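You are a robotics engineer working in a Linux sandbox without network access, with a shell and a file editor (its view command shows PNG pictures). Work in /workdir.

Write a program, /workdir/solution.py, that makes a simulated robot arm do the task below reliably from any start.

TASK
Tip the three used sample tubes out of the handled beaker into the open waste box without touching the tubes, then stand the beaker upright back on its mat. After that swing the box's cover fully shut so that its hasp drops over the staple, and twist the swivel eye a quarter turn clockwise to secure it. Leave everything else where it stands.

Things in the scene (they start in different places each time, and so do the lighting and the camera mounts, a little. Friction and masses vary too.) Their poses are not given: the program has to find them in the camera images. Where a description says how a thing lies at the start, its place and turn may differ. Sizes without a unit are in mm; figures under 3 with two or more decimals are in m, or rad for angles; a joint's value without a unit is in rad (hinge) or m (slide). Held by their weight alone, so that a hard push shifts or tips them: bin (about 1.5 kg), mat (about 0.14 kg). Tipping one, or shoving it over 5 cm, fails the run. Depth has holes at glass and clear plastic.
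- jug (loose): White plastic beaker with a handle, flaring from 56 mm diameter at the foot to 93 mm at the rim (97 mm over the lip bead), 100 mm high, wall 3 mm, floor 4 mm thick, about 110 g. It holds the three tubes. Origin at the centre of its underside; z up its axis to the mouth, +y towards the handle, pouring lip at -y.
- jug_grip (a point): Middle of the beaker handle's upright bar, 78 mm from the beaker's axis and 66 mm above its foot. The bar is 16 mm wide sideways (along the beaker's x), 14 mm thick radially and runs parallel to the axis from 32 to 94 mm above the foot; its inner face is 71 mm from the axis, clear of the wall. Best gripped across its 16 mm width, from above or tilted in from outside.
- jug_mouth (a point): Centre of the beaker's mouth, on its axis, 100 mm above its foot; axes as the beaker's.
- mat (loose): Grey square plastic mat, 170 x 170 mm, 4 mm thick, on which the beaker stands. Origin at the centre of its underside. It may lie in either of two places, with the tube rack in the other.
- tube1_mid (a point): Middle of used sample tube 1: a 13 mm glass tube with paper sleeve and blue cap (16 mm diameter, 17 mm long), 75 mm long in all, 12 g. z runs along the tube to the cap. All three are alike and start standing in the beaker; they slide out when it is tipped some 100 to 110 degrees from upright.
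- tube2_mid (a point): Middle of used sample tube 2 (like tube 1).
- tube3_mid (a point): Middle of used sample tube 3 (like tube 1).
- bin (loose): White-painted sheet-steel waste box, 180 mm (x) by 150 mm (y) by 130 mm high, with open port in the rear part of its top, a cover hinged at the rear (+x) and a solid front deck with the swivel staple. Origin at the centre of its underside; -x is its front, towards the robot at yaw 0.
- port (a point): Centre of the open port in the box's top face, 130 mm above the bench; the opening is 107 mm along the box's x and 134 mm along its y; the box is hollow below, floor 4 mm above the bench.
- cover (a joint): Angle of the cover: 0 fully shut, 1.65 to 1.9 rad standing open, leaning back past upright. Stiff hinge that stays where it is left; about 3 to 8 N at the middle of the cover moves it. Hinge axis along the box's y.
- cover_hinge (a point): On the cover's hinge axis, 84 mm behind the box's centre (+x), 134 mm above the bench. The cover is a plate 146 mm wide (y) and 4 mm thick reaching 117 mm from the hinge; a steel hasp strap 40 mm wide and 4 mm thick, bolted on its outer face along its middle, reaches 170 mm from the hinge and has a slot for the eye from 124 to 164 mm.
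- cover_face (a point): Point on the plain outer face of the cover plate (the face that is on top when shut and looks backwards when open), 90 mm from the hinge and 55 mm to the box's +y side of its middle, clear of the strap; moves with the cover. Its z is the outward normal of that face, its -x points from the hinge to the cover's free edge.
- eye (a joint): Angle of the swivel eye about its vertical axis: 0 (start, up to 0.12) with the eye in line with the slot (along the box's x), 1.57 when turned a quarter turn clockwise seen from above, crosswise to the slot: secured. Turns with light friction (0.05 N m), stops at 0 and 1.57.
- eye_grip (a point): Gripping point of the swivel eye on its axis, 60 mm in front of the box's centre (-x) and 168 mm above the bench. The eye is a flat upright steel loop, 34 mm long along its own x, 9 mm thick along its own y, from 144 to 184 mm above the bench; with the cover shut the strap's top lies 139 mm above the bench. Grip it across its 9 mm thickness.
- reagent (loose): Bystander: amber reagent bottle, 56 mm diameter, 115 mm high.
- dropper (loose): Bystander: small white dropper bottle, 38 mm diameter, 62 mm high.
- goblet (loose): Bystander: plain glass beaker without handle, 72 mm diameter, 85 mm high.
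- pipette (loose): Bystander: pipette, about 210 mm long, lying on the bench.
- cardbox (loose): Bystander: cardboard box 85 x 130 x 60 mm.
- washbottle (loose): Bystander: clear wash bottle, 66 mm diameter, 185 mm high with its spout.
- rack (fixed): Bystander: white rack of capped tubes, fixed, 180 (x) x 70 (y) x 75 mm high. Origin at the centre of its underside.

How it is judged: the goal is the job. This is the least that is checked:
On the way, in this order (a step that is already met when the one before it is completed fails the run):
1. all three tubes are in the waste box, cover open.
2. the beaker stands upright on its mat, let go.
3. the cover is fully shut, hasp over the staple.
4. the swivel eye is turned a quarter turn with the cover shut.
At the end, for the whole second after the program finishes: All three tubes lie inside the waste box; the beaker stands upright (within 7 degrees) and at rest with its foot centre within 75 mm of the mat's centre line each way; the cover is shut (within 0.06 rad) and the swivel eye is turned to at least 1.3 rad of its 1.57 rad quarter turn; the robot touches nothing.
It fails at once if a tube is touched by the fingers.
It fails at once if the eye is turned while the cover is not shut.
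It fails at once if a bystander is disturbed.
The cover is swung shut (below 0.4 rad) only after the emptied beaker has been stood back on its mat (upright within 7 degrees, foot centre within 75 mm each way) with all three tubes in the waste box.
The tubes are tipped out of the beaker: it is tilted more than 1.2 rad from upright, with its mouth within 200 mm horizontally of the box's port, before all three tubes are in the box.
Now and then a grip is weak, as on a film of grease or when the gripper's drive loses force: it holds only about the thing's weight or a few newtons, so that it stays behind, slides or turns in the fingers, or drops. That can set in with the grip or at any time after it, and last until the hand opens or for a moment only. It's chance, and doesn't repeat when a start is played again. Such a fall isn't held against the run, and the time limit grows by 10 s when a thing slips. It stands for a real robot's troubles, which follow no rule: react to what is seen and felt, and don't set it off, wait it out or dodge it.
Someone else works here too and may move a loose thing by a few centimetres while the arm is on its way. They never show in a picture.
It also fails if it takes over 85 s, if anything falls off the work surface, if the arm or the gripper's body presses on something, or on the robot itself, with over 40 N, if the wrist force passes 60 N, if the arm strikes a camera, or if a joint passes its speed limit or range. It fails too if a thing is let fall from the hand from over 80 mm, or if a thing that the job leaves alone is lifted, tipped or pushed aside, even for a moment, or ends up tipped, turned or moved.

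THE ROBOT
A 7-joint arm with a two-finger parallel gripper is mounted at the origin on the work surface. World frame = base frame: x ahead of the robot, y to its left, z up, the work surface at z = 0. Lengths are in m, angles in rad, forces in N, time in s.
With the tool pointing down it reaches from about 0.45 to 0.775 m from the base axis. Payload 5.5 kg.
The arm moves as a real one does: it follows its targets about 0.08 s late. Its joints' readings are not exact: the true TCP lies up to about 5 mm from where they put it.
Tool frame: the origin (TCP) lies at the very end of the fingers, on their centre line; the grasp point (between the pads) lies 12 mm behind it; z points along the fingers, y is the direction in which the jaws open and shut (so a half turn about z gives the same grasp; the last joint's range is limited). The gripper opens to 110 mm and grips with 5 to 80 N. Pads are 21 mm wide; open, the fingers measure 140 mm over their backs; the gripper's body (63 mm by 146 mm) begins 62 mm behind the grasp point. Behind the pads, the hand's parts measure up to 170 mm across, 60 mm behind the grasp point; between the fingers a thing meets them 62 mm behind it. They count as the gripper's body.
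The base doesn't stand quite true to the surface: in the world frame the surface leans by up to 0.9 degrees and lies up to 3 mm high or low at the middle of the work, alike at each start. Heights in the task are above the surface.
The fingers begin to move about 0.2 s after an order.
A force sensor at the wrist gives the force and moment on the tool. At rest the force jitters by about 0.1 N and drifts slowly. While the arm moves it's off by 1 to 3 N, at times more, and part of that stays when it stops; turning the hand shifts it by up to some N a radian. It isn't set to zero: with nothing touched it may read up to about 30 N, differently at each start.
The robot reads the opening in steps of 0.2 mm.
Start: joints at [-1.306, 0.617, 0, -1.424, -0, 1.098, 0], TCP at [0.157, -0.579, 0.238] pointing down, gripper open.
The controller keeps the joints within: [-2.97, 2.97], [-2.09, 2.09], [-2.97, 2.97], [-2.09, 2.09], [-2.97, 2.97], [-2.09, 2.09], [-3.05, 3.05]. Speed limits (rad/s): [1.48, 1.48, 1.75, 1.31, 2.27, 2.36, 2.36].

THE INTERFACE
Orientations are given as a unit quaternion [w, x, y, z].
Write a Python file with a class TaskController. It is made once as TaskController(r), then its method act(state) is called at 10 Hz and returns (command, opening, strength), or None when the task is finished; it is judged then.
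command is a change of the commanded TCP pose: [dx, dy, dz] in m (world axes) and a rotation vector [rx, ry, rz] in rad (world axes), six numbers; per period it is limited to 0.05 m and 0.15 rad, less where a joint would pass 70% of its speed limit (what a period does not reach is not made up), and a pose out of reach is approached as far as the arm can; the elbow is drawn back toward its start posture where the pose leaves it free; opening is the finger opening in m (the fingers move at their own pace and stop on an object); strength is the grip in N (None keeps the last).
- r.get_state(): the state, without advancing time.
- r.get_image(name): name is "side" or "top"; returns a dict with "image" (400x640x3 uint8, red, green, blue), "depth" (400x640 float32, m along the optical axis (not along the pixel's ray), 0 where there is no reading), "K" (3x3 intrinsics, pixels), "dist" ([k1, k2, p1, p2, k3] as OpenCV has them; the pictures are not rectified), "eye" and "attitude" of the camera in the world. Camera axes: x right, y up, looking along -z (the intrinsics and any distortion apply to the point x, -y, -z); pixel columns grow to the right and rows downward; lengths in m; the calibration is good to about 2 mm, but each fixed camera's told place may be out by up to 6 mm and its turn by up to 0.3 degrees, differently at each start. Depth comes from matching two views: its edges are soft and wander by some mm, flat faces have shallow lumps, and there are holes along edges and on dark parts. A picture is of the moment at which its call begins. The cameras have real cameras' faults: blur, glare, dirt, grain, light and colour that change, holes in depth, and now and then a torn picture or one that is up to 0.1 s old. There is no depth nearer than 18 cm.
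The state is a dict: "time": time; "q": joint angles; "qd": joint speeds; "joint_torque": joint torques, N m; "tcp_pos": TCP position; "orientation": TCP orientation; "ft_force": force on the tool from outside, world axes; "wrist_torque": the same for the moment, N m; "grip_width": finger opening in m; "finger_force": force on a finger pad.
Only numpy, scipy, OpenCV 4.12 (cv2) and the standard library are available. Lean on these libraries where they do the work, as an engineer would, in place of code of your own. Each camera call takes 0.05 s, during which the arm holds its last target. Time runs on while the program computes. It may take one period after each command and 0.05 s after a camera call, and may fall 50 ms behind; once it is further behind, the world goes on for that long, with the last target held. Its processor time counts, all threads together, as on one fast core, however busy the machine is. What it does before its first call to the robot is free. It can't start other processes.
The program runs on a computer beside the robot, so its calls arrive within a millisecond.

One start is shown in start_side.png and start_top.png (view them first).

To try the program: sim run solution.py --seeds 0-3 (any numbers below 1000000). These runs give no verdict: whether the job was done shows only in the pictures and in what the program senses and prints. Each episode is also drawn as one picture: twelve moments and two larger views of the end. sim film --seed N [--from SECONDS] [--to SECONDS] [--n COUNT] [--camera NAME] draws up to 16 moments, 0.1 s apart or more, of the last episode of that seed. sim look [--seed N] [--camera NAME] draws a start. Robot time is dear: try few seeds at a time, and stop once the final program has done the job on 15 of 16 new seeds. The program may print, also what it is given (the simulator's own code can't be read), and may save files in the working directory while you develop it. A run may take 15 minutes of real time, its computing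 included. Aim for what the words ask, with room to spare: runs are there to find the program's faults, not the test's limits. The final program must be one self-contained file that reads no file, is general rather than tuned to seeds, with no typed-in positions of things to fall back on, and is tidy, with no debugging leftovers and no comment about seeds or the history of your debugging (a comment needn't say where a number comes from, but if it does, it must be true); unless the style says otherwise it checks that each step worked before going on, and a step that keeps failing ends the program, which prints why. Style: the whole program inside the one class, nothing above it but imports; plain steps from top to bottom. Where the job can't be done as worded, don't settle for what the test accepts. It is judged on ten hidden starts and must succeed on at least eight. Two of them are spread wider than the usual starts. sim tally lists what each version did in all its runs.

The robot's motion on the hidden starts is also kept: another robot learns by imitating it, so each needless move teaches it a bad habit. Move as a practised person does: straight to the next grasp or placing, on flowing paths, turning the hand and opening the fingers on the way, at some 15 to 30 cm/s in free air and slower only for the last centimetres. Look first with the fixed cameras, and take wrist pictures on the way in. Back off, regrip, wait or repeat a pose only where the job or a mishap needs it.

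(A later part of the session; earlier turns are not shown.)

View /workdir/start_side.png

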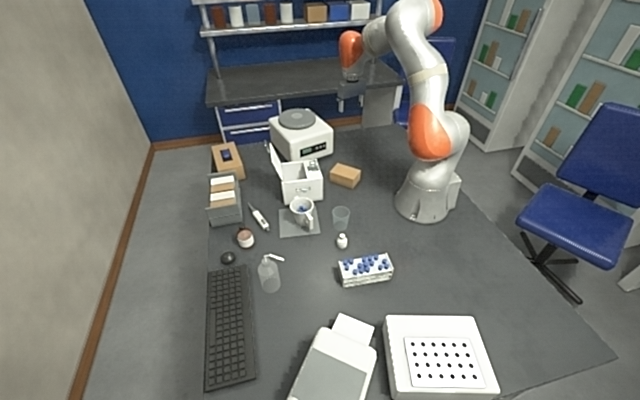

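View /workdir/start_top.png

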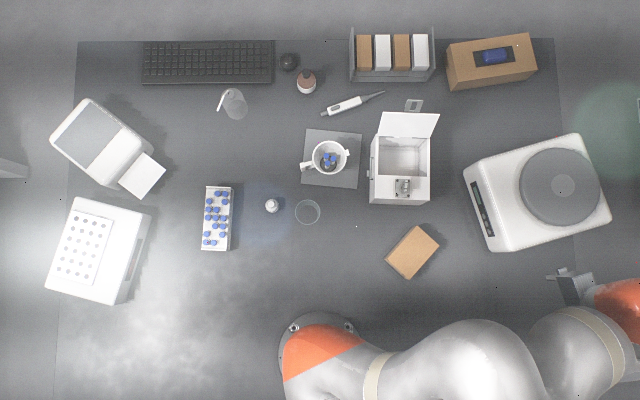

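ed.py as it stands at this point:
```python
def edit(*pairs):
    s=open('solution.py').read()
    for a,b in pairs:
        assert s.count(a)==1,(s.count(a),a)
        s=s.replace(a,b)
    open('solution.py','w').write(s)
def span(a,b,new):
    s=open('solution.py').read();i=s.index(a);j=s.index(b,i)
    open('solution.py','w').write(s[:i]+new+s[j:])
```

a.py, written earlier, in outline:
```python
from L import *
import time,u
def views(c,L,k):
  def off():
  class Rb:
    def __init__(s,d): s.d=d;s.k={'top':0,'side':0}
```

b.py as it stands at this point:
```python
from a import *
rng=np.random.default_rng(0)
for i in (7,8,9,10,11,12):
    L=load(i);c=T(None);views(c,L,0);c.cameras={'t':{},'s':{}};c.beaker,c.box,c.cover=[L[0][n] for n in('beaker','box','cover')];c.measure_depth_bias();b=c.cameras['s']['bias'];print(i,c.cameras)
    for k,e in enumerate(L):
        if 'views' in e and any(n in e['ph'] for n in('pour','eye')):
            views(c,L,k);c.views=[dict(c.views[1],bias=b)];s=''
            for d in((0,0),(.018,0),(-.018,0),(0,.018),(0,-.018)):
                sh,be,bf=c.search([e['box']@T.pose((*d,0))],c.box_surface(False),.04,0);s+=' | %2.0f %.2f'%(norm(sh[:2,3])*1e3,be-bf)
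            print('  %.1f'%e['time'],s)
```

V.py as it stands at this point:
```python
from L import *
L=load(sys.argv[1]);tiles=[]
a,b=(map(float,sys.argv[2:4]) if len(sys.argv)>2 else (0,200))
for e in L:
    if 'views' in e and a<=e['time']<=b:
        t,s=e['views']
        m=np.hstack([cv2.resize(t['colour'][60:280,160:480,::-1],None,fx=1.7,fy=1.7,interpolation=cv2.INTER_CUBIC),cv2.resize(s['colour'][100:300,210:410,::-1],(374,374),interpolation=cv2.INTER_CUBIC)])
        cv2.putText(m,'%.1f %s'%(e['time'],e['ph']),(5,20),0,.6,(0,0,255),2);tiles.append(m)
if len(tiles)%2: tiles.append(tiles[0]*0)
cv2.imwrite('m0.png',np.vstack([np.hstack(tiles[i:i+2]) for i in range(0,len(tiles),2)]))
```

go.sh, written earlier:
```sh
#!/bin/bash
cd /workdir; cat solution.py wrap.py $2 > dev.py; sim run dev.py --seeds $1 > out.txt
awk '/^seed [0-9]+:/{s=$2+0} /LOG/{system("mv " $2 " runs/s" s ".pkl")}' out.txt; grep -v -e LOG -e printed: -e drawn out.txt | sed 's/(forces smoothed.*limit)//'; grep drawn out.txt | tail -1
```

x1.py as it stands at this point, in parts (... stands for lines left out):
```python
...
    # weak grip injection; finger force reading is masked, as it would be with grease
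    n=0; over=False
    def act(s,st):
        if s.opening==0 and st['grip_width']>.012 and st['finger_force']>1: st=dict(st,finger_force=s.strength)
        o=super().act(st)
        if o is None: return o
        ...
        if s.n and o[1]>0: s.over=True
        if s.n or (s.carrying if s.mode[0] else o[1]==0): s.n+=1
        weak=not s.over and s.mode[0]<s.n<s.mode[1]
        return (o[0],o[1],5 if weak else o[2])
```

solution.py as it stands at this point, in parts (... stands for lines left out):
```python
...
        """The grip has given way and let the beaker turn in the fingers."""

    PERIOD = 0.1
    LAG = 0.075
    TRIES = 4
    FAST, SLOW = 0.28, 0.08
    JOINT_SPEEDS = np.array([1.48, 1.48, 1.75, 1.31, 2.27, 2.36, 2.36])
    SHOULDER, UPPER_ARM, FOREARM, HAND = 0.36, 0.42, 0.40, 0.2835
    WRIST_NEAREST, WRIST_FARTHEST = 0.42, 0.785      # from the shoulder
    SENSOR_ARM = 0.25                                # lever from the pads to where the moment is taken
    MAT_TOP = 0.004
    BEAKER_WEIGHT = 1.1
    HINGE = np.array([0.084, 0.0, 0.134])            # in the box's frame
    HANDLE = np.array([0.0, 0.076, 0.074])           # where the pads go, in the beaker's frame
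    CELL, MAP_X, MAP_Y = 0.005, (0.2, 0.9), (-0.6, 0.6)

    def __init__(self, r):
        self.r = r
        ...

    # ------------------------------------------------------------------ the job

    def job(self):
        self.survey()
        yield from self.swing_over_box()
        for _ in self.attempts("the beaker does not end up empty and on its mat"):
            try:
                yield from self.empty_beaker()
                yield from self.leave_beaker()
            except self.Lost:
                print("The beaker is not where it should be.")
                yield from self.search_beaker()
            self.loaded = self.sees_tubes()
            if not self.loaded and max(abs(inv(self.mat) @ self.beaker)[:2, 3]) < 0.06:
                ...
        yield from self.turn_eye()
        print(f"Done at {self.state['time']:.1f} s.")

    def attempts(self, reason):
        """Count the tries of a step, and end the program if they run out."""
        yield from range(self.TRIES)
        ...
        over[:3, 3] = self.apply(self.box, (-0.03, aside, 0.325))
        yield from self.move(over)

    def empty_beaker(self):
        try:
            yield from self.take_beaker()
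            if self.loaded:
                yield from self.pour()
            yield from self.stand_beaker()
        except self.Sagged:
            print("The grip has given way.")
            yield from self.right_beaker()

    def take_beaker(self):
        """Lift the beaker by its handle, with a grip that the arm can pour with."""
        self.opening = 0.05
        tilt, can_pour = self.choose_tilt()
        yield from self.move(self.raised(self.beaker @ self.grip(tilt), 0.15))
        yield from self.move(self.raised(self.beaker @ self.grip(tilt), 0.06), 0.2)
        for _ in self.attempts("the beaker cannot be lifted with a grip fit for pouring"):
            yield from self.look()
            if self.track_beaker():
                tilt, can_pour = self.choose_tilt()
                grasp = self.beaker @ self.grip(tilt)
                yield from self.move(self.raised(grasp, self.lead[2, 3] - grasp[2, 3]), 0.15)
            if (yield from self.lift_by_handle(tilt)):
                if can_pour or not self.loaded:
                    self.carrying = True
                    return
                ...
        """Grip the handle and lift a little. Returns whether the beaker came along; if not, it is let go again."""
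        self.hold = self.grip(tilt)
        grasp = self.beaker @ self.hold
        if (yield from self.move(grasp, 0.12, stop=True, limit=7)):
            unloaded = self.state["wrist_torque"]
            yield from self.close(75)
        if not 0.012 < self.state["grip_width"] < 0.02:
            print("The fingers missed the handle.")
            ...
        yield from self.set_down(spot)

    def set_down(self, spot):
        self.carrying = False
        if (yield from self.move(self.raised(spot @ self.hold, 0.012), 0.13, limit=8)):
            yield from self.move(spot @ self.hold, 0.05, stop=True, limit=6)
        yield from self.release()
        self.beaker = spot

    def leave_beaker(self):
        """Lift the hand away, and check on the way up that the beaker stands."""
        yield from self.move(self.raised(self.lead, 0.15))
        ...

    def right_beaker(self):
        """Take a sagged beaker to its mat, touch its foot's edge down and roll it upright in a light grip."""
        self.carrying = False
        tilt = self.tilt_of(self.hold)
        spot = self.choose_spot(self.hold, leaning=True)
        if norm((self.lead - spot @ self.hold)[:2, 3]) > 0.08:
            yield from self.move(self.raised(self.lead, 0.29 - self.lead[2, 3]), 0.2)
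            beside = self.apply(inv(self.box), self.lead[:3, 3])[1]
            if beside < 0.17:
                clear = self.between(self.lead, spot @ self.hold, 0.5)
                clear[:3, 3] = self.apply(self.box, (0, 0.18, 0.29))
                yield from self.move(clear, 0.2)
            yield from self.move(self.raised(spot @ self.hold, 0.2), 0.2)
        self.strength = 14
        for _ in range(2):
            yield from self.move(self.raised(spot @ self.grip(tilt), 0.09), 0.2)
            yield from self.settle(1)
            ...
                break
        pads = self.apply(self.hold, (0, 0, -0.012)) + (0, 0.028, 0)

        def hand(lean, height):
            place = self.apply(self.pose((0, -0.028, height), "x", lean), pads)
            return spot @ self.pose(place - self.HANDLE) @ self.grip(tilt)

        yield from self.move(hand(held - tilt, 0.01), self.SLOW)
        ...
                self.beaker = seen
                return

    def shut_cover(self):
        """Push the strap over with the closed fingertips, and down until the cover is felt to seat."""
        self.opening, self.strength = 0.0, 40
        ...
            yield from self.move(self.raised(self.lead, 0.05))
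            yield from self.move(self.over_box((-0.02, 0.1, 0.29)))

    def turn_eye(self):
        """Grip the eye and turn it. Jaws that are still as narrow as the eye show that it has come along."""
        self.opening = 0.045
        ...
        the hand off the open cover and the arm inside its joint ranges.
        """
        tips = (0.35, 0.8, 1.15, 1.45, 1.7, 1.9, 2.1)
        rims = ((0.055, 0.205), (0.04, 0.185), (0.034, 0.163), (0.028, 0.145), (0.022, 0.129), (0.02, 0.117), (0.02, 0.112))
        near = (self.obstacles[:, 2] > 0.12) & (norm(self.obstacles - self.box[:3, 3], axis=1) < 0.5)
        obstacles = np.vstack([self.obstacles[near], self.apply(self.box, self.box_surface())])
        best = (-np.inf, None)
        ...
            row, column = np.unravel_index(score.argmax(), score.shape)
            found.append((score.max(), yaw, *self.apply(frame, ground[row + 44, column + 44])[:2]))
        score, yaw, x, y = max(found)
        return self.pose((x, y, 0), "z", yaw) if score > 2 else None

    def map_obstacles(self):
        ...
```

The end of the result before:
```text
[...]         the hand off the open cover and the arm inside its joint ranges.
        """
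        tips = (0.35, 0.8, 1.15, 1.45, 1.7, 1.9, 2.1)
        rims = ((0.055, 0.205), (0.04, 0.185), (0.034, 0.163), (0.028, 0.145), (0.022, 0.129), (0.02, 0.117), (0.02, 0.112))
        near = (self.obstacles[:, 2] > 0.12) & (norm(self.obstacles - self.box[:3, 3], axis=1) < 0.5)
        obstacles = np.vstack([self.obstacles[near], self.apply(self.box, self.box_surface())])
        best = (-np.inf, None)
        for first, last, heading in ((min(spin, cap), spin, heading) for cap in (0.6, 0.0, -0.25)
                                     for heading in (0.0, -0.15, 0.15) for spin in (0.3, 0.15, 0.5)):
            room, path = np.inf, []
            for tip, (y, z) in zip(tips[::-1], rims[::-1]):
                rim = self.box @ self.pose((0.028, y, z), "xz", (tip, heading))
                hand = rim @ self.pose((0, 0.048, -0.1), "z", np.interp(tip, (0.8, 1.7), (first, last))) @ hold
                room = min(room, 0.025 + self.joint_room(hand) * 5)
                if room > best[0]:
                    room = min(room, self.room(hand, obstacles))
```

```bash
cd /workdir; python3 - <<'E'
from ed import *
span("    def empty_beaker(","    def take_beaker(",'''    def empty_beaker(self):
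        """Pour until the beaker is seen to stand empty on its mat."""
        for _ in self.attempts("the beaker does not end up empty and on its mat"):
            try:
                yield from self.pour_and_put_back()
                yield from self.leave_beaker()
            except self.Lost:
                print("The beaker is not where it should be.")
                yield from self.search_beaker()
            self.loaded = self.sees_tubes()
            if not self.loaded and max(abs(inv(self.mat) @ self.beaker)[:2, 3]) < 0.06:
                return

    def pour_and_put_back(self):
        try:
            yield from self.take_beaker()
            if self.loaded:
                yield from self.pour()
            yield from self.stand_beaker()
        except self.Sagged:
            print("The grip has given way.")
            yield from self.right_beaker()

''')
span("    def job(","    def attempts(",'''    def job(self):
        self.survey()
        yield from self.swing_over_box()
        yield from self.empty_beaker()
        yield from self.check_for_spill()
        yield from self.shut_cover()
        yield from self.turn_eye()
        print(f"Done at {self.state['time']:.1f} s.")

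''')
span("    def shut_cover(","    def turn_eye(",'''    def check_for_spill(self):
        for _ in self.attempts("a tube lies outside the waste box and may not be touched"):
            if not self.sees_spill():
                return
            yield from self.look()

    def shut_cover(self):
        """Push the strap over with the closed fingertips, and down until the cover is felt and seen to seat."""
        self.opening, self.strength = 0.0, 40
        for _ in self.attempts("the cover does not shut"):
            yield from self.reach_behind_cover()
            yield from self.swing_cover()
            seated = (yield from self.press(0.011, 6)) and self.lead[2, 3] < self.STRAP_TOP + 0.006
            yield from self.look()
            self.cover = self.cover_angle(self.box)
            if seated and self.cover < 0.3:
                self.cover = 0.0
                return
            print("The cover has not seated.")
            yield from self.move(self.raised(self.lead, 0.05))
            yield from self.move(self.over_box((-0.02, 0.1, 0.29)))

    def reach_behind_cover(self):
        """Come in from the side, looking on the way in case the box is moved."""
        self.track_box()
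        yield from self.move(self.behind_cover(0.11))
        yield from self.look()
        self.track_box()
        yield from self.move(self.behind_cover(0.07), 0.2)
        yield from self.move(self.behind_cover(0), 0.2)
        yield from self.look()
        self.track_box()

    def swing_cover(self):
        """Follow the strap's arc to just short of shut, sliding towards the hinge to keep clear of the eye."""
        for stage, angle in enumerate(np.linspace(np.pi / 2, 0.04, 9)):
            if stage in (3, 6) and self.box_has_moved():
                yield from self.look()
                self.track_box()
            self.cover = angle
            radius = np.interp(angle, (0.3, np.pi / 2), (0.092, 0.128))
            fingertips = self.apply(self.pose(self.HINGE, "y", angle), (-radius, 0, 0.005)) + (0.0105, 0, 0)
            last = angle < 0.1
            if not (yield from self.move(self.over_box(fingertips), 0.07 if last else 0.14, stop=last, limit=20)):
                return

''')
edit(("""        if (yield from self.move(grasp, 0.12, stop=True, limit=7)):
            unloaded = self.state["wrist_torque"]
""","""        arrived = yield from self.move(grasp, 0.12, stop=True, limit=7)
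        unloaded = self.state["wrist_torque"]
        if arrived:
"""),
("    MAT_TOP = 0.004\n","    MAT_TOP, STRAP_TOP = 0.004, 0.139\n"),
("    LAG = 0.075\n","    LAG = 0.075                                      # of the arm behind its commanded pose\n"),
("    BEAKER_WEIGHT = 1.1\n","    BEAKER_WEIGHT = 1.1                              # empty, N\n"),
("(0.2, 0.9), (-0.6, 0.6)\n","(0.2, 0.9), (-0.6, 0.6)     # the part of the bench that is searched\n"),
("if score > 2 else","if score > 2.3 else"),
("""        self.strength = 14
""","""        self.strength = 14      # still carries it, but yields when the foot meets the mat
"""),
("""        def hand(lean, height):
""",'''        def hand(lean, height):
            """The tool when the beaker leans about its foot's front edge, with that edge at a height over the mat."""
'''),
("""        self.carrying = False
        tilt = self.tilt_of(self.hold)
        spot = self.choose_spot(self.hold, leaning=True)
        if norm((self.lead - spot @ self.hold)[:2, 3]) > 0.08:
            yield from self.move(self.raised(self.lead, 0.29 - self.lead[2, 3]), 0.2)
            beside = self.apply(inv(self.box), self.lead[:3, 3])[1]
            if beside < 0.17:
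""","""        self.carrying = False
        tilt = self.tilt_of(self.hold)
        spot = self.choose_spot(self.hold, leaning=True)
        if norm((self.lead - spot @ self.hold)[:2, 3]) > 0.08:
            yield from self.move(self.raised(self.lead, 0.29 - self.lead[2, 3]), 0.2)
            if self.apply(inv(self.box), self.lead[:3, 3])[1] < 0.17:     # over the box: leave along the cover
"""),
("""        rims = ((0.055, 0.205), (0.04, 0.185), (0.034, 0.163), (0.028, 0.145), (0.022, 0.129), (0.02, 0.117), (0.02, 0.112))
""","""        # The rim's lowest point at each tip, as y and z on the box. It dips into the port to shorten the tubes' fall.
        rims = np.array([(55, 205), (40, 185), (34, 163), (28, 145), (22, 129), (20, 117), (20, 112)]) / 1000
"""))
E
cat > b.py <<'E'
from a import *
class Rb:
    def __init__(s,d): s.d=d;s.k={'top':0,'side':0}
    def get_image(s,n): s.k[n]+=1;return s.d[n][s.k[n]%3]
d=u.load(10);c=T(Rb(d));c.state=d['st'];c.survey();c.cover=1.65
for x in(.36,.40,.45,.52,.58,.62):
    s=''
    for y in(-.09,-.2,-.3,-.35):
        s+=' | r%.2f'%np.hypot(x,y)
        for w in(-.32,0,.32):
            c.box=T.pose((x,y,0),'z',w);c.cover=1.65;s+=' %4.0f'%(1e3*max(c.plan_pour(c.grip(a))[0] for a in(.7,.8,.9,1.)))
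            c.cover=1.9
            try:c.behind_cover(0);c.behind_cover(.11);c.over_box((-.06,0,.158))
            except Exception: s+='X'
    print(x,s)
E
python3 b.py
sed 's/return (o\[0\],o\[1\],5 if weak else o\[2\])/return (o[0],.0160 if weak else o[1],5 if weak else o[2])/' x1.py > x2.py; echo "MODE=lambda s:(38,46)" >> x2.py; sed -i "s/ and st\['finger_force'\]>1//" x2.py; ./go.sh 18 x2.py; python3 V.py 18 9 24
```

```bash
cd /workdir; sed -n '436,$p' solution.py
```

```text
0.36  | r0.37    2X   15X   20X | r0.41   30   38   37 | r0.47   42   33  -16 | r0.50   44   33  -17
0.4  | r0.41   14   32   38 | r0.45   37   31   40 | r0.50   35   31   43 | r0.53   35   31   40
0.45  | r0.46   32   36   41 | r0.49   36   44   33 | r0.54   35   44   29 | r0.57   35   44   38
0.52  | r0.53   48   48   44 | r0.56   37   36   40 | r0.60   35   35   40 | r0.63   35   35   32
0.58  | r0.59   48   37   29 | r0.61   35   35   40 | r0.65   35   35   39 | r0.68   35   37   13
0.62  | r0.63   34   31   24 | r0.65   35   35   54 | r0.69   35   41   43 | r0.71   35   29 -117
seed 18: ran (33.87 s, 0.17 s of it while the program computed)
  peaks : {'wrist_N': 14.21, 'joint_speed': 0.59}; upsets: ['bin was moved 35 mm at 25.4 s']
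    mode (38, 46)
    The grip has given way.
    cover 0.10 Done at 32.5 s.
1 run
seed 18 drawn, picture: /workdir/pics/film_53_18.png
```

```text
                if room > best[0]:
                    room = min(room, self.room(hand, obstacles))
                if room <= best[0]:
                    break
                path.insert(0, hand)
            else:
                best = (room, path)
                if room >= 0.025:
                    break
        return best

    def room(self, hand, obstacles):
        """Distance from the gripper's body, the flange and the wrist to the nearest obstacle point or the bench."""
        x, y, z = ((obstacles - hand[:3, 3]) @ hand[:3, :3]).T
        body = norm(np.maximum([abs(x) - 0.032, abs(y) - 0.073, abs(z + 0.112) - 0.038], 0), axis=0)
        flange = np.sqrt(x * x + y * y + (z + 0.19) ** 2) - 0.055
        wrist = np.sqrt(x * x + y * y + (z + self.HAND) ** 2) - 0.085
        height = min(self.apply(hand, [(0.032, 0, -0.074), (-0.032, 0, -0.074), (0, 0, -self.HAND)])[:, 2] - (0, 0, 0.085))
        return np.min([body, flange, wrist], initial=height)

    def room_above(self, hand, obstacles=None):
        """The room that the hand has on its way straight down to a pose."""
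        obstacles = self.obstacles if obstacles is None else obstacles
        return min(self.room(self.raised(hand, height), obstacles) for height in (0, 0.05))

    def wrist(self, hand):
        """The wrist's centre as seen from the shoulder."""
        return hand[:3, 3] - self.HAND * hand[:3, 2] - (0, 0, self.SHOULDER)

    def joint_room(self, hand):
        """How far, roughly in metres, a pose lies within what the elbow and the wrist can bend to."""
        wrist = self.wrist(hand)
        reach, level = norm(wrist), norm(wrist[:2])
        cosine = (self.FOREARM ** 2 + reach ** 2 - self.UPPER_ARM ** 2) / (2 * self.FOREARM * reach)
        slope = np.arctan2(wrist[2], level) - np.arccos(min(cosine, 1))
        bend = np.arccos(hand[:3, 2] @ [*(wrist[:2] / level * np.cos(slope)), np.sin(slope)])
        return min(reach - self.WRIST_NEAREST, self.WRIST_FARTHEST - reach, 0.1 * (2.02 - bend))

    # ------------------------------------------------------------------ moving

    def tcp(self, state):
        return inv(self.bench) @ self.from_quaternion(state["tcp_pos"], state["orientation"])

    def tick(self):
        """Command the mean of the last few lead poses, which rounds corners and ramps the speed."""
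        self.weak_periods = self.weak_periods + 1 if self.carrying and self.state["finger_force"] < 10 else 0
        if self.weak_periods > 1:
            self.carrying = False
            raise self.Sagged if self.state["grip_width"] > 0.008 else self.Lost
        self.trail.append(self.lead)
        target = self.shifted(self.lead, np.mean([self.difference(self.lead, pose) for pose in self.trail], 0))
        # The controller drops what a period doesn't reach, so the record of what was sent is drawn to what the arm does.
        followed = self.shifted(self.tcp(self.state), self.LAG * self.jacobian(self.state["q"]) @ self.state["qd"])
        step = self.difference(self.between(self.sent, followed, 0.2), target)
        self.sent = target
        yield (step.reshape(2, 3) @ self.bench[:3, :3].T).ravel(), self.opening, self.strength

    def move(self, goal, speed=FAST, turn=1.1, stop=False, limit=np.inf):
        """Lead the tool to a pose. Unless it is to stop there, the next move flows on from it.

        Stops short and returns False if the force on the tool changes by more than the limit.
        """
        zero = self.state["ft_force"]
        start, way = self.lead, self.difference(self.lead, goal)
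        periods = max(1, round(max(norm(way[:3]) / speed, norm(way[3:]) / turn) / self.PERIOD))
        done, ticks_left = 0.0, len(self.trail) if stop else 1
        while ticks_left:
            jacobian = self.jacobian(self.state["q"] + 0.25 * self.state["qd"])
            joint_periods = max(abs(np.linalg.pinv(jacobian) @ way) / (0.55 * self.JOINT_SPEEDS * self.PERIOD))
            done = min(1.0, done + 1 / max(periods, joint_periods))
            ticks_left -= done > 0.999
            self.lead = self.shifted(start, way * done)
            wrist = self.wrist(self.lead)
            if norm(wrist) < self.WRIST_NEAREST:     # bow the path out around the robot's base
                self.lead[:2, 3] += wrist[:2] * (np.sqrt(self.WRIST_NEAREST ** 2 - wrist[2] ** 2) / norm(wrist[:2]) - 1)
            yield from self.tick()
            if norm(self.state["ft_force"] - zero) > limit:
                self.halt()
                return False
        return True

    def settle(self, extra=0):
        for _ in range(len(self.trail) - 1 + extra):
            yield from self.tick()

    def press(self, depth, force):
        """Creep down, slowly because the arm is stiff, until the force pushes back. Returns whether it did."""
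        zero = self.state["ft_force"][2]
        for _ in range(round(depth / 0.0004)):
            yield from self.tick()
            if self.state["ft_force"][2] - zero > force:
                self.halt()
                return True
            self.lead = self.raised(self.lead, -0.0004)
        return False

    def twist(self, angle, zero):
        """Turn about the tool's axis, giving way to the sideways push that the moment shows beyond its zero."""
        periods = int(angle / 0.12) + 1
        for period in range(periods + len(self.trail)):
            push = np.cross(self.state["wrist_torque"] - zero, (0, 0, -1)) / self.SENSOR_ARM
            self.lead = self.lead @ self.pose(angles=angle / periods if period < periods else 0.0)
            self.lead[:3, 3] += 0.0002 * np.clip(push - np.clip(push, -1, 1), -5, 5)
            yield from self.tick()

    def halt(self):
        """Drop the rest of the motion and ease off upwards."""
        self.lead = self.raised(self.tcp(self.state), 0.001)
        self.trail.extend([self.lead] * len(self.trail))

    def close(self, strength):
        """Close the fingers until they stop."""
        self.opening, self.strength = 0.0, strength
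        for period in range(20):
            width = self.state["grip_width"]
            yield from self.tick()
            if period > 2 and abs(width - self.state["grip_width"]) < 0.0005:
                break

    def release(self):
        self.opening, self.strength = 0.05, max(self.strength, 18)
        for _ in range(10):
            yield from self.tick()
            if self.state["grip_width"] > 0.028:
                break

    def jacobian(self, joints):
        links = (0, self.SHOULDER, 0, self.UPPER_ARM, 0, self.FOREARM, 0)
        frame, axes, origins = np.eye(4), [], []
        for name, sign, link, angle in zip("zyzyzyz", (1, 1, 1, -1, 1, 1, 1), links, joints):
            frame = frame @ self.pose((0, 0, link), name, sign * angle)
            axes.append(sign * frame[:3, "xyz".index(name)])
            origins.append(frame[:3, 3])
        return np.hstack([np.cross(axes, self.apply(frame, (0, 0, self.HAND)) - origins), axes]).T

    # ------------------------------------------------------------------ cameras

    def look(self):
        """Take fresh pictures, a period apart so that the arm hardly falters."""
        top = self.view("top", [self.r.get_image("top")])
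        yield from self.tick()
        self.views = [top, self.view("side", [self.r.get_image("side")])]

    def view(self, name, shots):
        """Average pictures of one camera into colour, grey, depth and a cloud of points."""
        camera = self.cameras[name]
        depths = np.float32([shot["depth"] for shot in shots])
        depth = depths.sum(0) * np.float32(camera["scale"]) / np.maximum((depths > 0).sum(0, dtype=np.float32), 1)
        colour = np.mean([shot["image"] for shot in shots], 0, dtype=np.float32)
        grey = cv2.GaussianBlur(cv2.cvtColor(colour, cv2.COLOR_RGB2GRAY), (0, 0), 0.7)
        cloud = cv2.transform(camera["rays"] * depth[..., None], camera["mount"][:3]).reshape(-1, 3)
        return dict(camera, depth=depth, nearest=cv2.erode(depth, None), colour=colour, grey=grey,
                    cloud=cloud.compress(depth.ravel() > 0, 0), hand=self.tcp(self.state))

    def level_cameras(self, shots):
        """Set the bench frame from both cameras' planes, and correct each camera to agree with it."""
        def frame(plane):
            return self.pose((0, 0, plane[2]), "xy", (plane[1], -plane[0]))

        planes = {}
        for name, taken in shots.items():
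            shot = taken[0]
            rows, columns = shot["depth"].shape
            pixels = np.float32(np.mgrid[:columns, :rows].T.reshape(-1, 1, 2))
            rays = cv2.convertPointsToHomogeneous(cv2.undistortPoints(pixels, shot["K"], shot["dist"]))
            mount = self.from_quaternion(shot["eye"], shot["attitude"]) * (1, -1, -1, 1)
            self.cameras[name] = dict(mount=mount, K=shot["K"], rays=rays.reshape(rows, columns, 3), scale=1.0, bias=0.0)
            x, y, z = self.view(name, taken)["cloud"][::3].T
            terms = np.c_[x, y, np.ones_like(x)]
            plane = np.zeros(3)
            for band in (0.035, 0.015, 0.01, 0.007):
                flat = (x > 0.2) & (np.hypot(x, y) < 0.88) & (abs(terms @ plane - z) < band)
                plane = np.linalg.lstsq(terms[flat], z[flat], rcond=None)[0]
            planes[name] = plane
        # Mid-bench the surface is within 3 mm of zero, which is closer than the cameras can tell.
        slope_x, slope_y, _ = np.mean(list(planes.values()), 0)
        self.bench = frame((slope_x, slope_y, -0.55 * slope_x))
        for name, camera in self.cameras.items():
            told = self.apply(inv(self.bench), camera["mount"][:3, 3])
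            camera["mount"] = inv(frame(planes[name])) @ camera["mount"]
            height = (told[2] + camera["mount"][2, 3]) / 2
            camera["scale"] = height / camera["mount"][2, 3]
            camera["mount"][:3, 3] = told[0], told[1], height

    def align_cameras(self):
        """Each camera's told place is a little out: shift both to the mean of where they see the beaker."""
        seen = [self.fit([view], self.beaker, self.beaker_parts(), 0.012, 0.04) for view in self.views]
        middle = (seen[0][:3, 3] + seen[1][:3, 3]) / 2
        for view, pose in zip(self.views, seen):
            view["mount"][:3, 3] += middle - pose[:3, 3]
            view["cloud"] += middle - pose[:3, 3]
        self.beaker = self.fit(self.views, self.pose(middle, "z", self.yaw(seen[0])), self.beaker_parts(), 0.003, 0.1)

    def measure_depth_bias(self):
        """Note by how much each camera's depth misses the beaker and the box as their outlines place them."""
        surfaces = self.apply(self.beaker, self.beaker_surface()), self.apply(self.box, self.box_surface())
        for view, camera in zip(self.views, self.cameras.values()):
            camera["bias"] = max(np.arange(-0.014, 0.015, 0.002),
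                                 key=lambda bias: sum(self.agreement(dict(view, bias=bias), points) for points in surfaces))

    @staticmethod
    def project(view, points):
        """Pixels and depths of points."""
        matrix = view["K"] @ inv(view["mount"])[:3]
        local = cv2.transform(np.float32(points).reshape(1, -1, 3), matrix).reshape(points.shape) if points.size else points
        return local[..., :2] / local[..., 2:], local[..., 2]

    @staticmethod
    def sample(image, pixels, how=cv2.INTER_NEAREST):
        if not pixels.size:
            return np.zeros(pixels.shape[:-1])
        return cv2.remap(image, np.float32(pixels).reshape(-1, pixels.shape[-2], 2), None, how).reshape(pixels.shape[:-1])

    # ------------------------------------------------------------------ finding things

    def beaker_parts(self):
        """Convex parts of the beaker: cone, handle bar, the handle's two arms, lip."""
        turn = np.linspace(0, 2 * np.pi, 36, endpoint=False)
        cone = np.vstack([np.c_[radius * np.cos(turn), radius * np.sin(turn), np.full_like(turn, height)]
                          for radius, height in ((0.028, 0), (0.0485, 0.099))])
        return [cone, self.block((-8, 8), (71, 85), (32, 94)), self.block((-8, 8), (45, 85), (84, 94)),
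                self.block((-8, 8), (35, 85), (32, 42)), self.block((-9, 9), (-57, -45), (96, 100))]

    @staticmethod
    def beaker_surface():
        """Points on the beaker's wall and handle."""
        height, turn = np.mgrid[0.025:0.1:0.0115, 0:2 * np.pi:np.pi / 12].reshape(2, -1)
        radius = 0.0265 + 0.185 * height
        handle = [(0, y, 0.09) for y in np.arange(0.055, 0.08, 0.005)] + [(0, 0.082, z) for z in np.arange(0.04, 0.09, 0.008)]
        return np.vstack([np.c_[radius * np.cos(turn), radius * np.sin(turn), height], handle])

    def box_surface(self, with_cover=True):
        """Points on the box's walls, deck and eye, and on the cover and its strap."""
        along, across, up = np.linspace(-88, 88, 12), np.linspace(-73, 73, 10), (30, 60, 90, 120)
        body = [self.block(along, (-74, 74), up), self.block((-89, 89), across, up),
                self.block((-84, -66, -48, -30), across, (130,)), self.block((-75, -60, -45), (0,), (184,))]
        cover = [self.block(np.linspace(-117, -15, 7), across, (-1,)), self.block((-170, -150, -130), (-20, 0, 20), (3,))]
        if with_cover:
            body.append(self.apply(self.pose(self.HINGE, "y", self.cover), np.vstack(cover)))
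        return np.vstack(body)

    def find_beaker(self):
        """The upright beaker, found as a free-standing ring in the depth and refined on its outline, or None."""
        radius = np.hypot(*np.mgrid[-16:17, -16:17]) * self.CELL
        ring = self.coverage(self.layer(0.06, 0.11), abs(radius - 0.041) < 0.006)
        score, x, y = self.peak(ring - self.coverage(self.layer(0.06, 0.16), abs(radius - 0.068) < 0.008))
        parts = self.beaker_parts()
        centre = self.fit(self.views, self.pose((x, y, self.MAT_TOP)), parts[:1], 0.012, 0)[:3, 3]
        x, y, _ = (self.points(0.055, 0.105) - centre).T
        bearings = np.arctan2(-x, y)[abs(np.hypot(x, y) - 0.073) < 0.012]
        yaws = np.arange(-np.pi, np.pi, 0.03)
        yaw = yaws[np.exp(60 * (np.cos(bearings[:, None] - yaws) - 1)).sum(0).argmax()]
        beaker = self.fit(self.views, self.pose(centre, "z", yaw), parts, 0.003, 0.18)
        return beaker if score > 0.5 and self.support(beaker, self.beaker_surface()) > 0.25 else None

    def track_beaker(self):
        """Follow the standing beaker in the latest pictures. Returns whether it has moved."""
        surface = self.beaker_surface()
        shift, best, before = self.search([self.beaker] * 2, surface, 0.05, 0.2)
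        if self.hidden(self.beaker @ shift):
            if before > -0.1 and (norm(shift[:2, 3]) < 0.012 or before > best - 0.15):
                return False
        elif best > 0.25:
            seen = self.fit(self.views, self.beaker @ self.pose(shift[:3, 3]), self.beaker_parts(), 0.007, 0.3)
            moved = norm(self.apply(seen, self.HANDLE) - self.apply(self.beaker, self.HANDLE)) > 0.005
< truncated lines 266-273 >
...eaker):
        """Whether the arm hides much of a beaker at this pose from the top camera."""
        pixels, distance = self.project(self.views[0], self.apply(beaker, self.beaker_surface()))
        depth = self.sample(self.views[0]["depth"], pixels)
        return np.mean((depth > 0) & (depth < distance - 0.11)) > 0.15

    def trim(self, held):
        """The jaws centre the handle, so a sideways miss of the held beaker is how far arm and cameras disagree."""
        if self.hidden(held):
            return
        miss = (inv(held) @ self.fit(self.views[:1], held, self.beaker_parts()[:1], 0.012, 0))[0, 3]
        shift = self.pose(miss * held[:3, 0])
        self.bench = self.bench @ inv(shift)
        self.sent, self.lead = shift @ self.sent, shift @ self.lead
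        self.trail.extend([shift @ pose for pose in self.trail])

    def seen_hold(self):
        """The tool's pose on the beaker as the latest pictures show it, and whether that has clearly turned."""
        pivot = self.pose((0, 0, -0.012), "x", np.pi / 2)
        surface = self.apply(inv(self.hold @ pivot), self.beaker_surface())
        slip, best, before = self.search([view["hand"] @ pivot for view in self.views], surface, 0.02, 1.5)
        return self.hold @ pivot @ inv(pivot @ slip), abs(self.yaw(slip)) > 0.25 and best > max(before, 0.1) + 0.15

    @staticmethod
    def blueness(view):
        red, _, blue = cv2.split(cv2.blur(view["colour"], (3, 3)))
        return (blue - red) / (blue + red + 10)

    def sees_tubes(self):
        """Whether blue caps show through the mouth of the standing beaker."""
        x, y = np.mgrid[-0.04:0.04:0.003, -0.04:0.04:0.003].reshape(2, -1)
        mouth = self.apply(self.beaker, np.c_[x, y, np.full_like(x, 0.1)][np.hypot(x, y) < 0.039])
        caps = []
        for view in self.views:
            pixels, distance = self.project(view, mouth)
            blueness = self.sample(self.blueness(view), pixels)[self.sample(view["depth"], pixels) > distance - 0.015]
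            if len(blueness) > 0.4 * len(mouth):
                caps.append(np.sum(blueness > np.median(blueness) + 0.1))
        return sum(caps) > 10 if caps else self.loaded

    def sees_spill(self):
        """Whether a blue cap has appeared around the box or the mat, outside the port and the beaker."""
        def spots(view):
            blueness = self.blueness(view)
            return blueness - np.maximum(cv2.blur(blueness, (21, 21)), np.median(blueness[::4, ::4]))

        now, first = self.views[0], self.first_view
        area = np.zeros(now["depth"].shape, np.uint8)
        around = self.block((-150, 150), (-150, 150), (0,))
        for value, corners in ((1, np.vstack([self.apply(self.box, around), self.apply(self.mat, around)])),
                               (0, self.apply(self.box, self.block((-32, 88), (-73, 73), (130,)))),
                               (0, self.apply(self.beaker, self.beaker_parts()[0]))):
            cv2.fillConvexPoly(area, np.int32(cv2.convexHull(self.project(now, corners)[0])), value)
        arm = cv2.dilate(np.uint8((now["depth"] > 0) & (now["depth"] < first["depth"] - 0.05)), np.ones((15, 15)))
        new = (spots(now) > 0.12) & (cv2.dilate(spots(first), np.ones((9, 9))) < 0.05) & (arm == 0)
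        return (cv2.connectedComponentsWithStats(area * new)[2][1:, cv2.CC_STAT_AREA] >= 12).any()

    def find_box(self):
        """The box, found by its deck and rim in the depth and refined on its outline, or None."""
        layer = self.layer(0.105, 0.15)
        across, along = np.mgrid[-30:31, -30:31] * self.CELL
        found = []
        for yaw in np.arange(-0.8, 0.81, 0.1):
            x, y = across * np.cos(yaw) + along * np.sin(yaw), abs(along * np.cos(yaw) - across * np.sin(yaw))
            top = (abs(x) < 0.09) & (y < 0.075) & ~((abs(x - 0.028) < 0.05) & (y < 0.063))
            gaps = (x > -0.115) & (x < 0.09) & (y < 0.1) & ~top
            found.append((*self.peak(self.coverage(layer, top) - self.coverage(layer, gaps)), yaw))
        score, x, y, yaw = max(found)
        rough = self.pose((x, y, 0), "z", yaw)
        return self.fit_box(rough, self.cover_angle(rough)) if score > 0.45 else None

    def fit_box(self, box, cover):
        plate = self.apply(box @ self.pose(self.HINGE, "y", cover), self.block((-117, 0), (-73, 73), (-3, 1)))
        return self.fit(self.views, box, [self.block((-90, 90), (-75, 75), (0, 130))], 0.006, 0.06, [plate])

    def track_box(self):
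        """Follow the box in the latest pictures. Returns whether it has moved."""
        shift, best, _ = self.search([self.box] * 2, self.box_surface(), 0.05, 0.2)
        seen = self.fit_box(self.box @ shift, self.cover)
        moved = best > 0.25 and norm(self.difference(self.box, seen) * (1, 1, 0, 0, 0, 0.07)) > 0.003
        if moved:
            self.box = seen
        return moved

    def box_has_moved(self):
        """Glance at the box with the side camera, which still sees it when the arm is over it."""
        self.views = [self.view("side", [self.r.get_image("side")])]
        shift, best, before = self.search([self.box], self.box_surface(with_cover=False), 0.04, 0)
        return norm(shift[:2, 3]) > 0.01 and best > before + 0.05

    def cover_angle(self, box):
        x, y, z = (self.apply(inv(box), self.points(0.12, 0.26)) - self.HINGE).T
        plate = (abs(y) < 0.065) & (abs(np.hypot(x, z) - 0.075) < 0.025)
        if plate.sum() < 20:
            raise self.Failed("the box's cover is not in sight")
        return np.median(np.arctan2(z, -x)[plate]) + 0.04     # the face seen lies ahead of the hinge

    def find_mat(self, near):
        """The mat: the square around a place whose four edges all stand out from the bench, or None."""
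        axis = np.arange(-0.2, 0.2, 0.0025)
        ground = np.stack(np.meshgrid(axis, axis, [0.003], indexing="ij"), -1)[:, :, 0]
        found = []
        for yaw in np.arange(-np.pi / 4, np.pi / 4, 0.06):
            frame = self.pose((*near[:2, 3], 0), "z", yaw)
            grey = self.sample(self.views[0]["grey"], self.project(self.views[0], self.apply(frame, ground))[0], cv2.INTER_LINEAR)
            score = 0
            for across, strip in ((0, (64, 1)), (1, (1, 64))):
                edge = cv2.blur(np.tanh((np.roll(grey, -1, across) - np.roll(grey, 1, across)) / 6), strip)
                score = score + np.roll(edge, 34, across) - np.roll(edge, -34, across)
            score = score[44:-44, 44:-44]
            row, column = np.unravel_index(score.argmax(), score.shape)
            found.append((score.max(), yaw, *self.apply(frame, ground[row + 44, column + 44])[:2]))
        score, yaw, x, y = max(found)
        return self.pose((x, y, 0), "z", yaw) if score > 2.3 else None

    def map_obstacles(self):
        """Points on all that stands on the bench but the beaker and the box. Glass is where neither camera has depth."""
        grid = np.mgrid[0.2:0.9:0.01, -0.6:0.6:0.01, 0.05:0.19:0.01].reshape(3, 70, -1).transpose(1, 2, 0)
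        glass = np.ones(grid.shape[:2], bool)
        for view in self.views:
            holes = cv2.morphologyEx(np.uint8(view["depth"] == 0), cv2.MORPH_OPEN, np.ones((3, 3)))
            glass &= self.sample(holes, self.project(view, grid)[0]) > 0
        points = np.vstack([self.views[0]["cloud"], grid[glass]])
        points = points[(abs(points[:, 2] - 0.135) < 0.085) & (points[:, 0] > 0.1) & (abs(norm(points[:, :2], axis=1) - 0.6) < 0.35)]
        x, y, _ = self.apply(inv(self.beaker), points).T
        on_beaker = (np.hypot(x, y) < 0.065) | ((abs(x) < 0.025) & (abs(y) < 0.095))
        x, y, _ = self.apply(inv(self.box), points).T
        points = points[~on_beaker & ~((abs(x - 0.02) < 0.125) & (abs(y) < 0.095))]
        self.obstacles = points[np.unique(np.round(points / 0.01) @ (1e6, 1e3, 1), return_index=True)[1]]

    def points(self, low, high):
        """Both cameras' points between two heights."""
        return np.vstack([view["cloud"][(view["cloud"][:, 2] > low) & (view["cloud"][:, 2] < high)] for view in self.views])

    def layer(self, low, high):
        """A map from above of the cells that hold a point between two heights."""
        edges = [np.arange(first, last, self.CELL) for first, last in (self.MAP_X, self.MAP_Y)]
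        return np.float32(np.histogram2d(*self.points(low, high)[:, :2].T, edges)[0] > 0)

    @staticmethod
    def coverage(layer, pattern):
        """The share of a pattern that the layer fills, with the pattern centred on each cell."""
        return cv2.filter2D(layer, -1, pattern / pattern.sum())

    def peak(self, score):
        """The value, x and y of a map's highest cell."""
        row, column = np.unravel_index(score.argmax(), score.shape)
        return score.max(), self.MAP_X[0] + (row + 0.5) * self.CELL, self.MAP_Y[0] + (column + 0.5) * self.CELL

    def agreement(self, view, points):
        """How well surface points match the depth: those met count for, those seen through against, hidden ones not at all."""
        pixels, distance = self.project(view, points)
        distance = distance + np.float32(view["bias"])
        met = np.maximum(1 - ((self.sample(view["depth"], pixels) - distance) / 0.016) ** 2, 0)
        return np.mean(met - (self.sample(view["nearest"], pixels) > distance + 0.015), -1)

    def support(self, pose, surface):
        """Both cameras' agreement with a surface at a pose."""
        return sum(self.agreement(view, self.apply(pose, surface)) for view in self.views)

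    def search(self, frames, surface, shift, turn):
        """Slide and turn a surface in its frame's xy plane to match the depth; each view has its own frame.

        Returns the best move, its agreement, and the agreement without a move.
        """
        def score(moves):
            return sum(self.agreement(view, self.placements(frame, surface, moves)) for view, frame in zip(self.views, frames))

        best = np.zeros(3)
        for reach, sweep, step in ((shift, turn, 0.01), (0.006, 0.06, 0.003)):
            slides = np.arange(-reach, reach + 1e-6, step)
            moves = best + list(product(slides, slides, np.arange(-sweep, sweep + 1e-6, 10 * step)))
            scores = score(moves)
            best = moves[scores.argmax()]
        return self.pose((*best[:2], 0), "z", best[2]), scores.max(), score(np.zeros((1, 3)))[0]

    def outline(self, view, parts, screens):
        """Points on the visible silhouette of convex parts, and their outward normals in the picture."""
        covered = np.zeros(view["depth"].shape, np.uint8)
        for part in (*parts, *screens):
            cv2.fillConvexPoly(covered, np.int32(cv2.convexHull(self.project(view, part)[0]) * 16), 1, shift=4)
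        points, normals = [], []
        for part in parts:
            pixels = self.project(view, part)[0]
            first = cv2.convexHull(pixels, returnPoints=False)[:, 0]
            second = np.roll(first, -1)
            sides = pixels[second] - pixels[first]
            lengths = norm(sides, axis=1)
            ends = np.cumsum(lengths)
            marks = np.arange(0.1, ends[-1] - 0.1, 2)
            side = np.searchsorted(ends, marks)
            share = ((ends[side] - marks) / lengths[side])[:, None]
            points.append(part[first[side]] * share + part[second[side]] * (1 - share))
            normals.append(sides[side, ::-1] * (1, -1) / lengths[side, None])
        points, normals = np.vstack(points), np.vstack(normals)
        pixels = self.project(view, points)[0]
        nearest = self.project(view, np.vstack(parts))[1].min()
        visible = self.sample(covered, pixels + 2 * normals) == 0
        for offset in (-2, 3):
            depth = self.sample(view["depth"], pixels + offset * normals)
            visible &= (depth == 0) | (depth > nearest - 0.025)
        return points[visible], normals[visible]

    def fit(self, views, pose, parts, shift, turn, screens=()):
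        """Slide and turn a pale thing in its xy plane until its silhouette lies on edges of the pictures."""
        for scale in (1, 1 / 3, 1 / 9):
            steps = np.linspace(-scale, scale, 7 if scale == 1 else 5)
            moves = np.array(list(product(steps * shift, steps * shift, np.unique(steps * turn))))
            contrast = []
            for view in views:
                points, normals = self.outline(view, [self.apply(pose, part) for part in parts], screens)
                pixels = self.project(view, self.placements(pose, self.apply(inv(pose), points), moves))[0]
                inside, outside = (self.sample(view["grey"], pixels + side * normals, cv2.INTER_LINEAR) for side in (-1, 1))
                contrast.append(np.arcsinh((inside - outside) / 10))
            contrast = np.hstack(contrast)
            if contrast.shape[1] < 10:
                break
            x, y, angle = moves[contrast.sum(1).argmax()]
            pose = pose @ self.pose((x, y, 0), "z", angle)
        return pose

    # ------------------------------------------------------------------ geometry

    @staticmethod
    def pose(position=(0, 0, 0), axes="z", angles=0.0):
        """A pose from a position and turns about fixed axes."""
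        pose = np.eye(4)
        pose[:3, :3], pose[:3, 3] = Rotation.from_euler(axes, angles).as_matrix(), position
        return pose

    @staticmethod
    def from_quaternion(position, quaternion):
        pose = np.eye(4)
        pose[:3, :3], pose[:3, 3] = Rotation.from_quat(np.roll(quaternion, -1)).as_matrix(), position
        return pose

    @staticmethod
    def apply(pose, points):
        return np.asarray(points) @ pose[:3, :3].T + pose[:3, 3]

    def placements(self, frame, points, moves):
        """Points of a frame after each of many moves (x, y, angle) in its xy plane."""
        angles, which = np.unique(moves[:, 2], return_inverse=True)
        turned = np.float32([self.apply(frame @ self.pose(angles=angle), points) for angle in angles])
        return turned[which] + np.float32(moves[:, None, :2] @ frame[:3, :2].T)

    @staticmethod
    def yaw(pose):
        return np.arctan2(pose[1, 0], pose[0, 0])

    @staticmethod
    def difference(start, end):
        """The shift and the rotation vector that lead from one pose to another."""
        return np.r_[end[:3, 3] - start[:3, 3], Rotation.from_matrix(end[:3, :3] @ start[:3, :3].T).as_rotvec()]

    @staticmethod
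    def shifted(pose, difference):
        pose = pose.copy()
        pose[:3, :3] = Rotation.from_rotvec(difference[3:]).as_matrix() @ pose[:3, :3]
        pose[:3, 3] += difference[:3]
        return pose

    def raised(self, pose, height):
        return self.shifted(pose, np.array([0, 0, height, 0, 0, 0.0]))

    def between(self, start, end, share):
        return self.shifted(start, share * self.difference(start, end))

    @staticmethod
    def block(xs, ys, zs):
        """The corners of a block whose extents are given in mm."""
        return np.array(list(product(xs, ys, zs))) / 1000
```

View /workdir/m0.png

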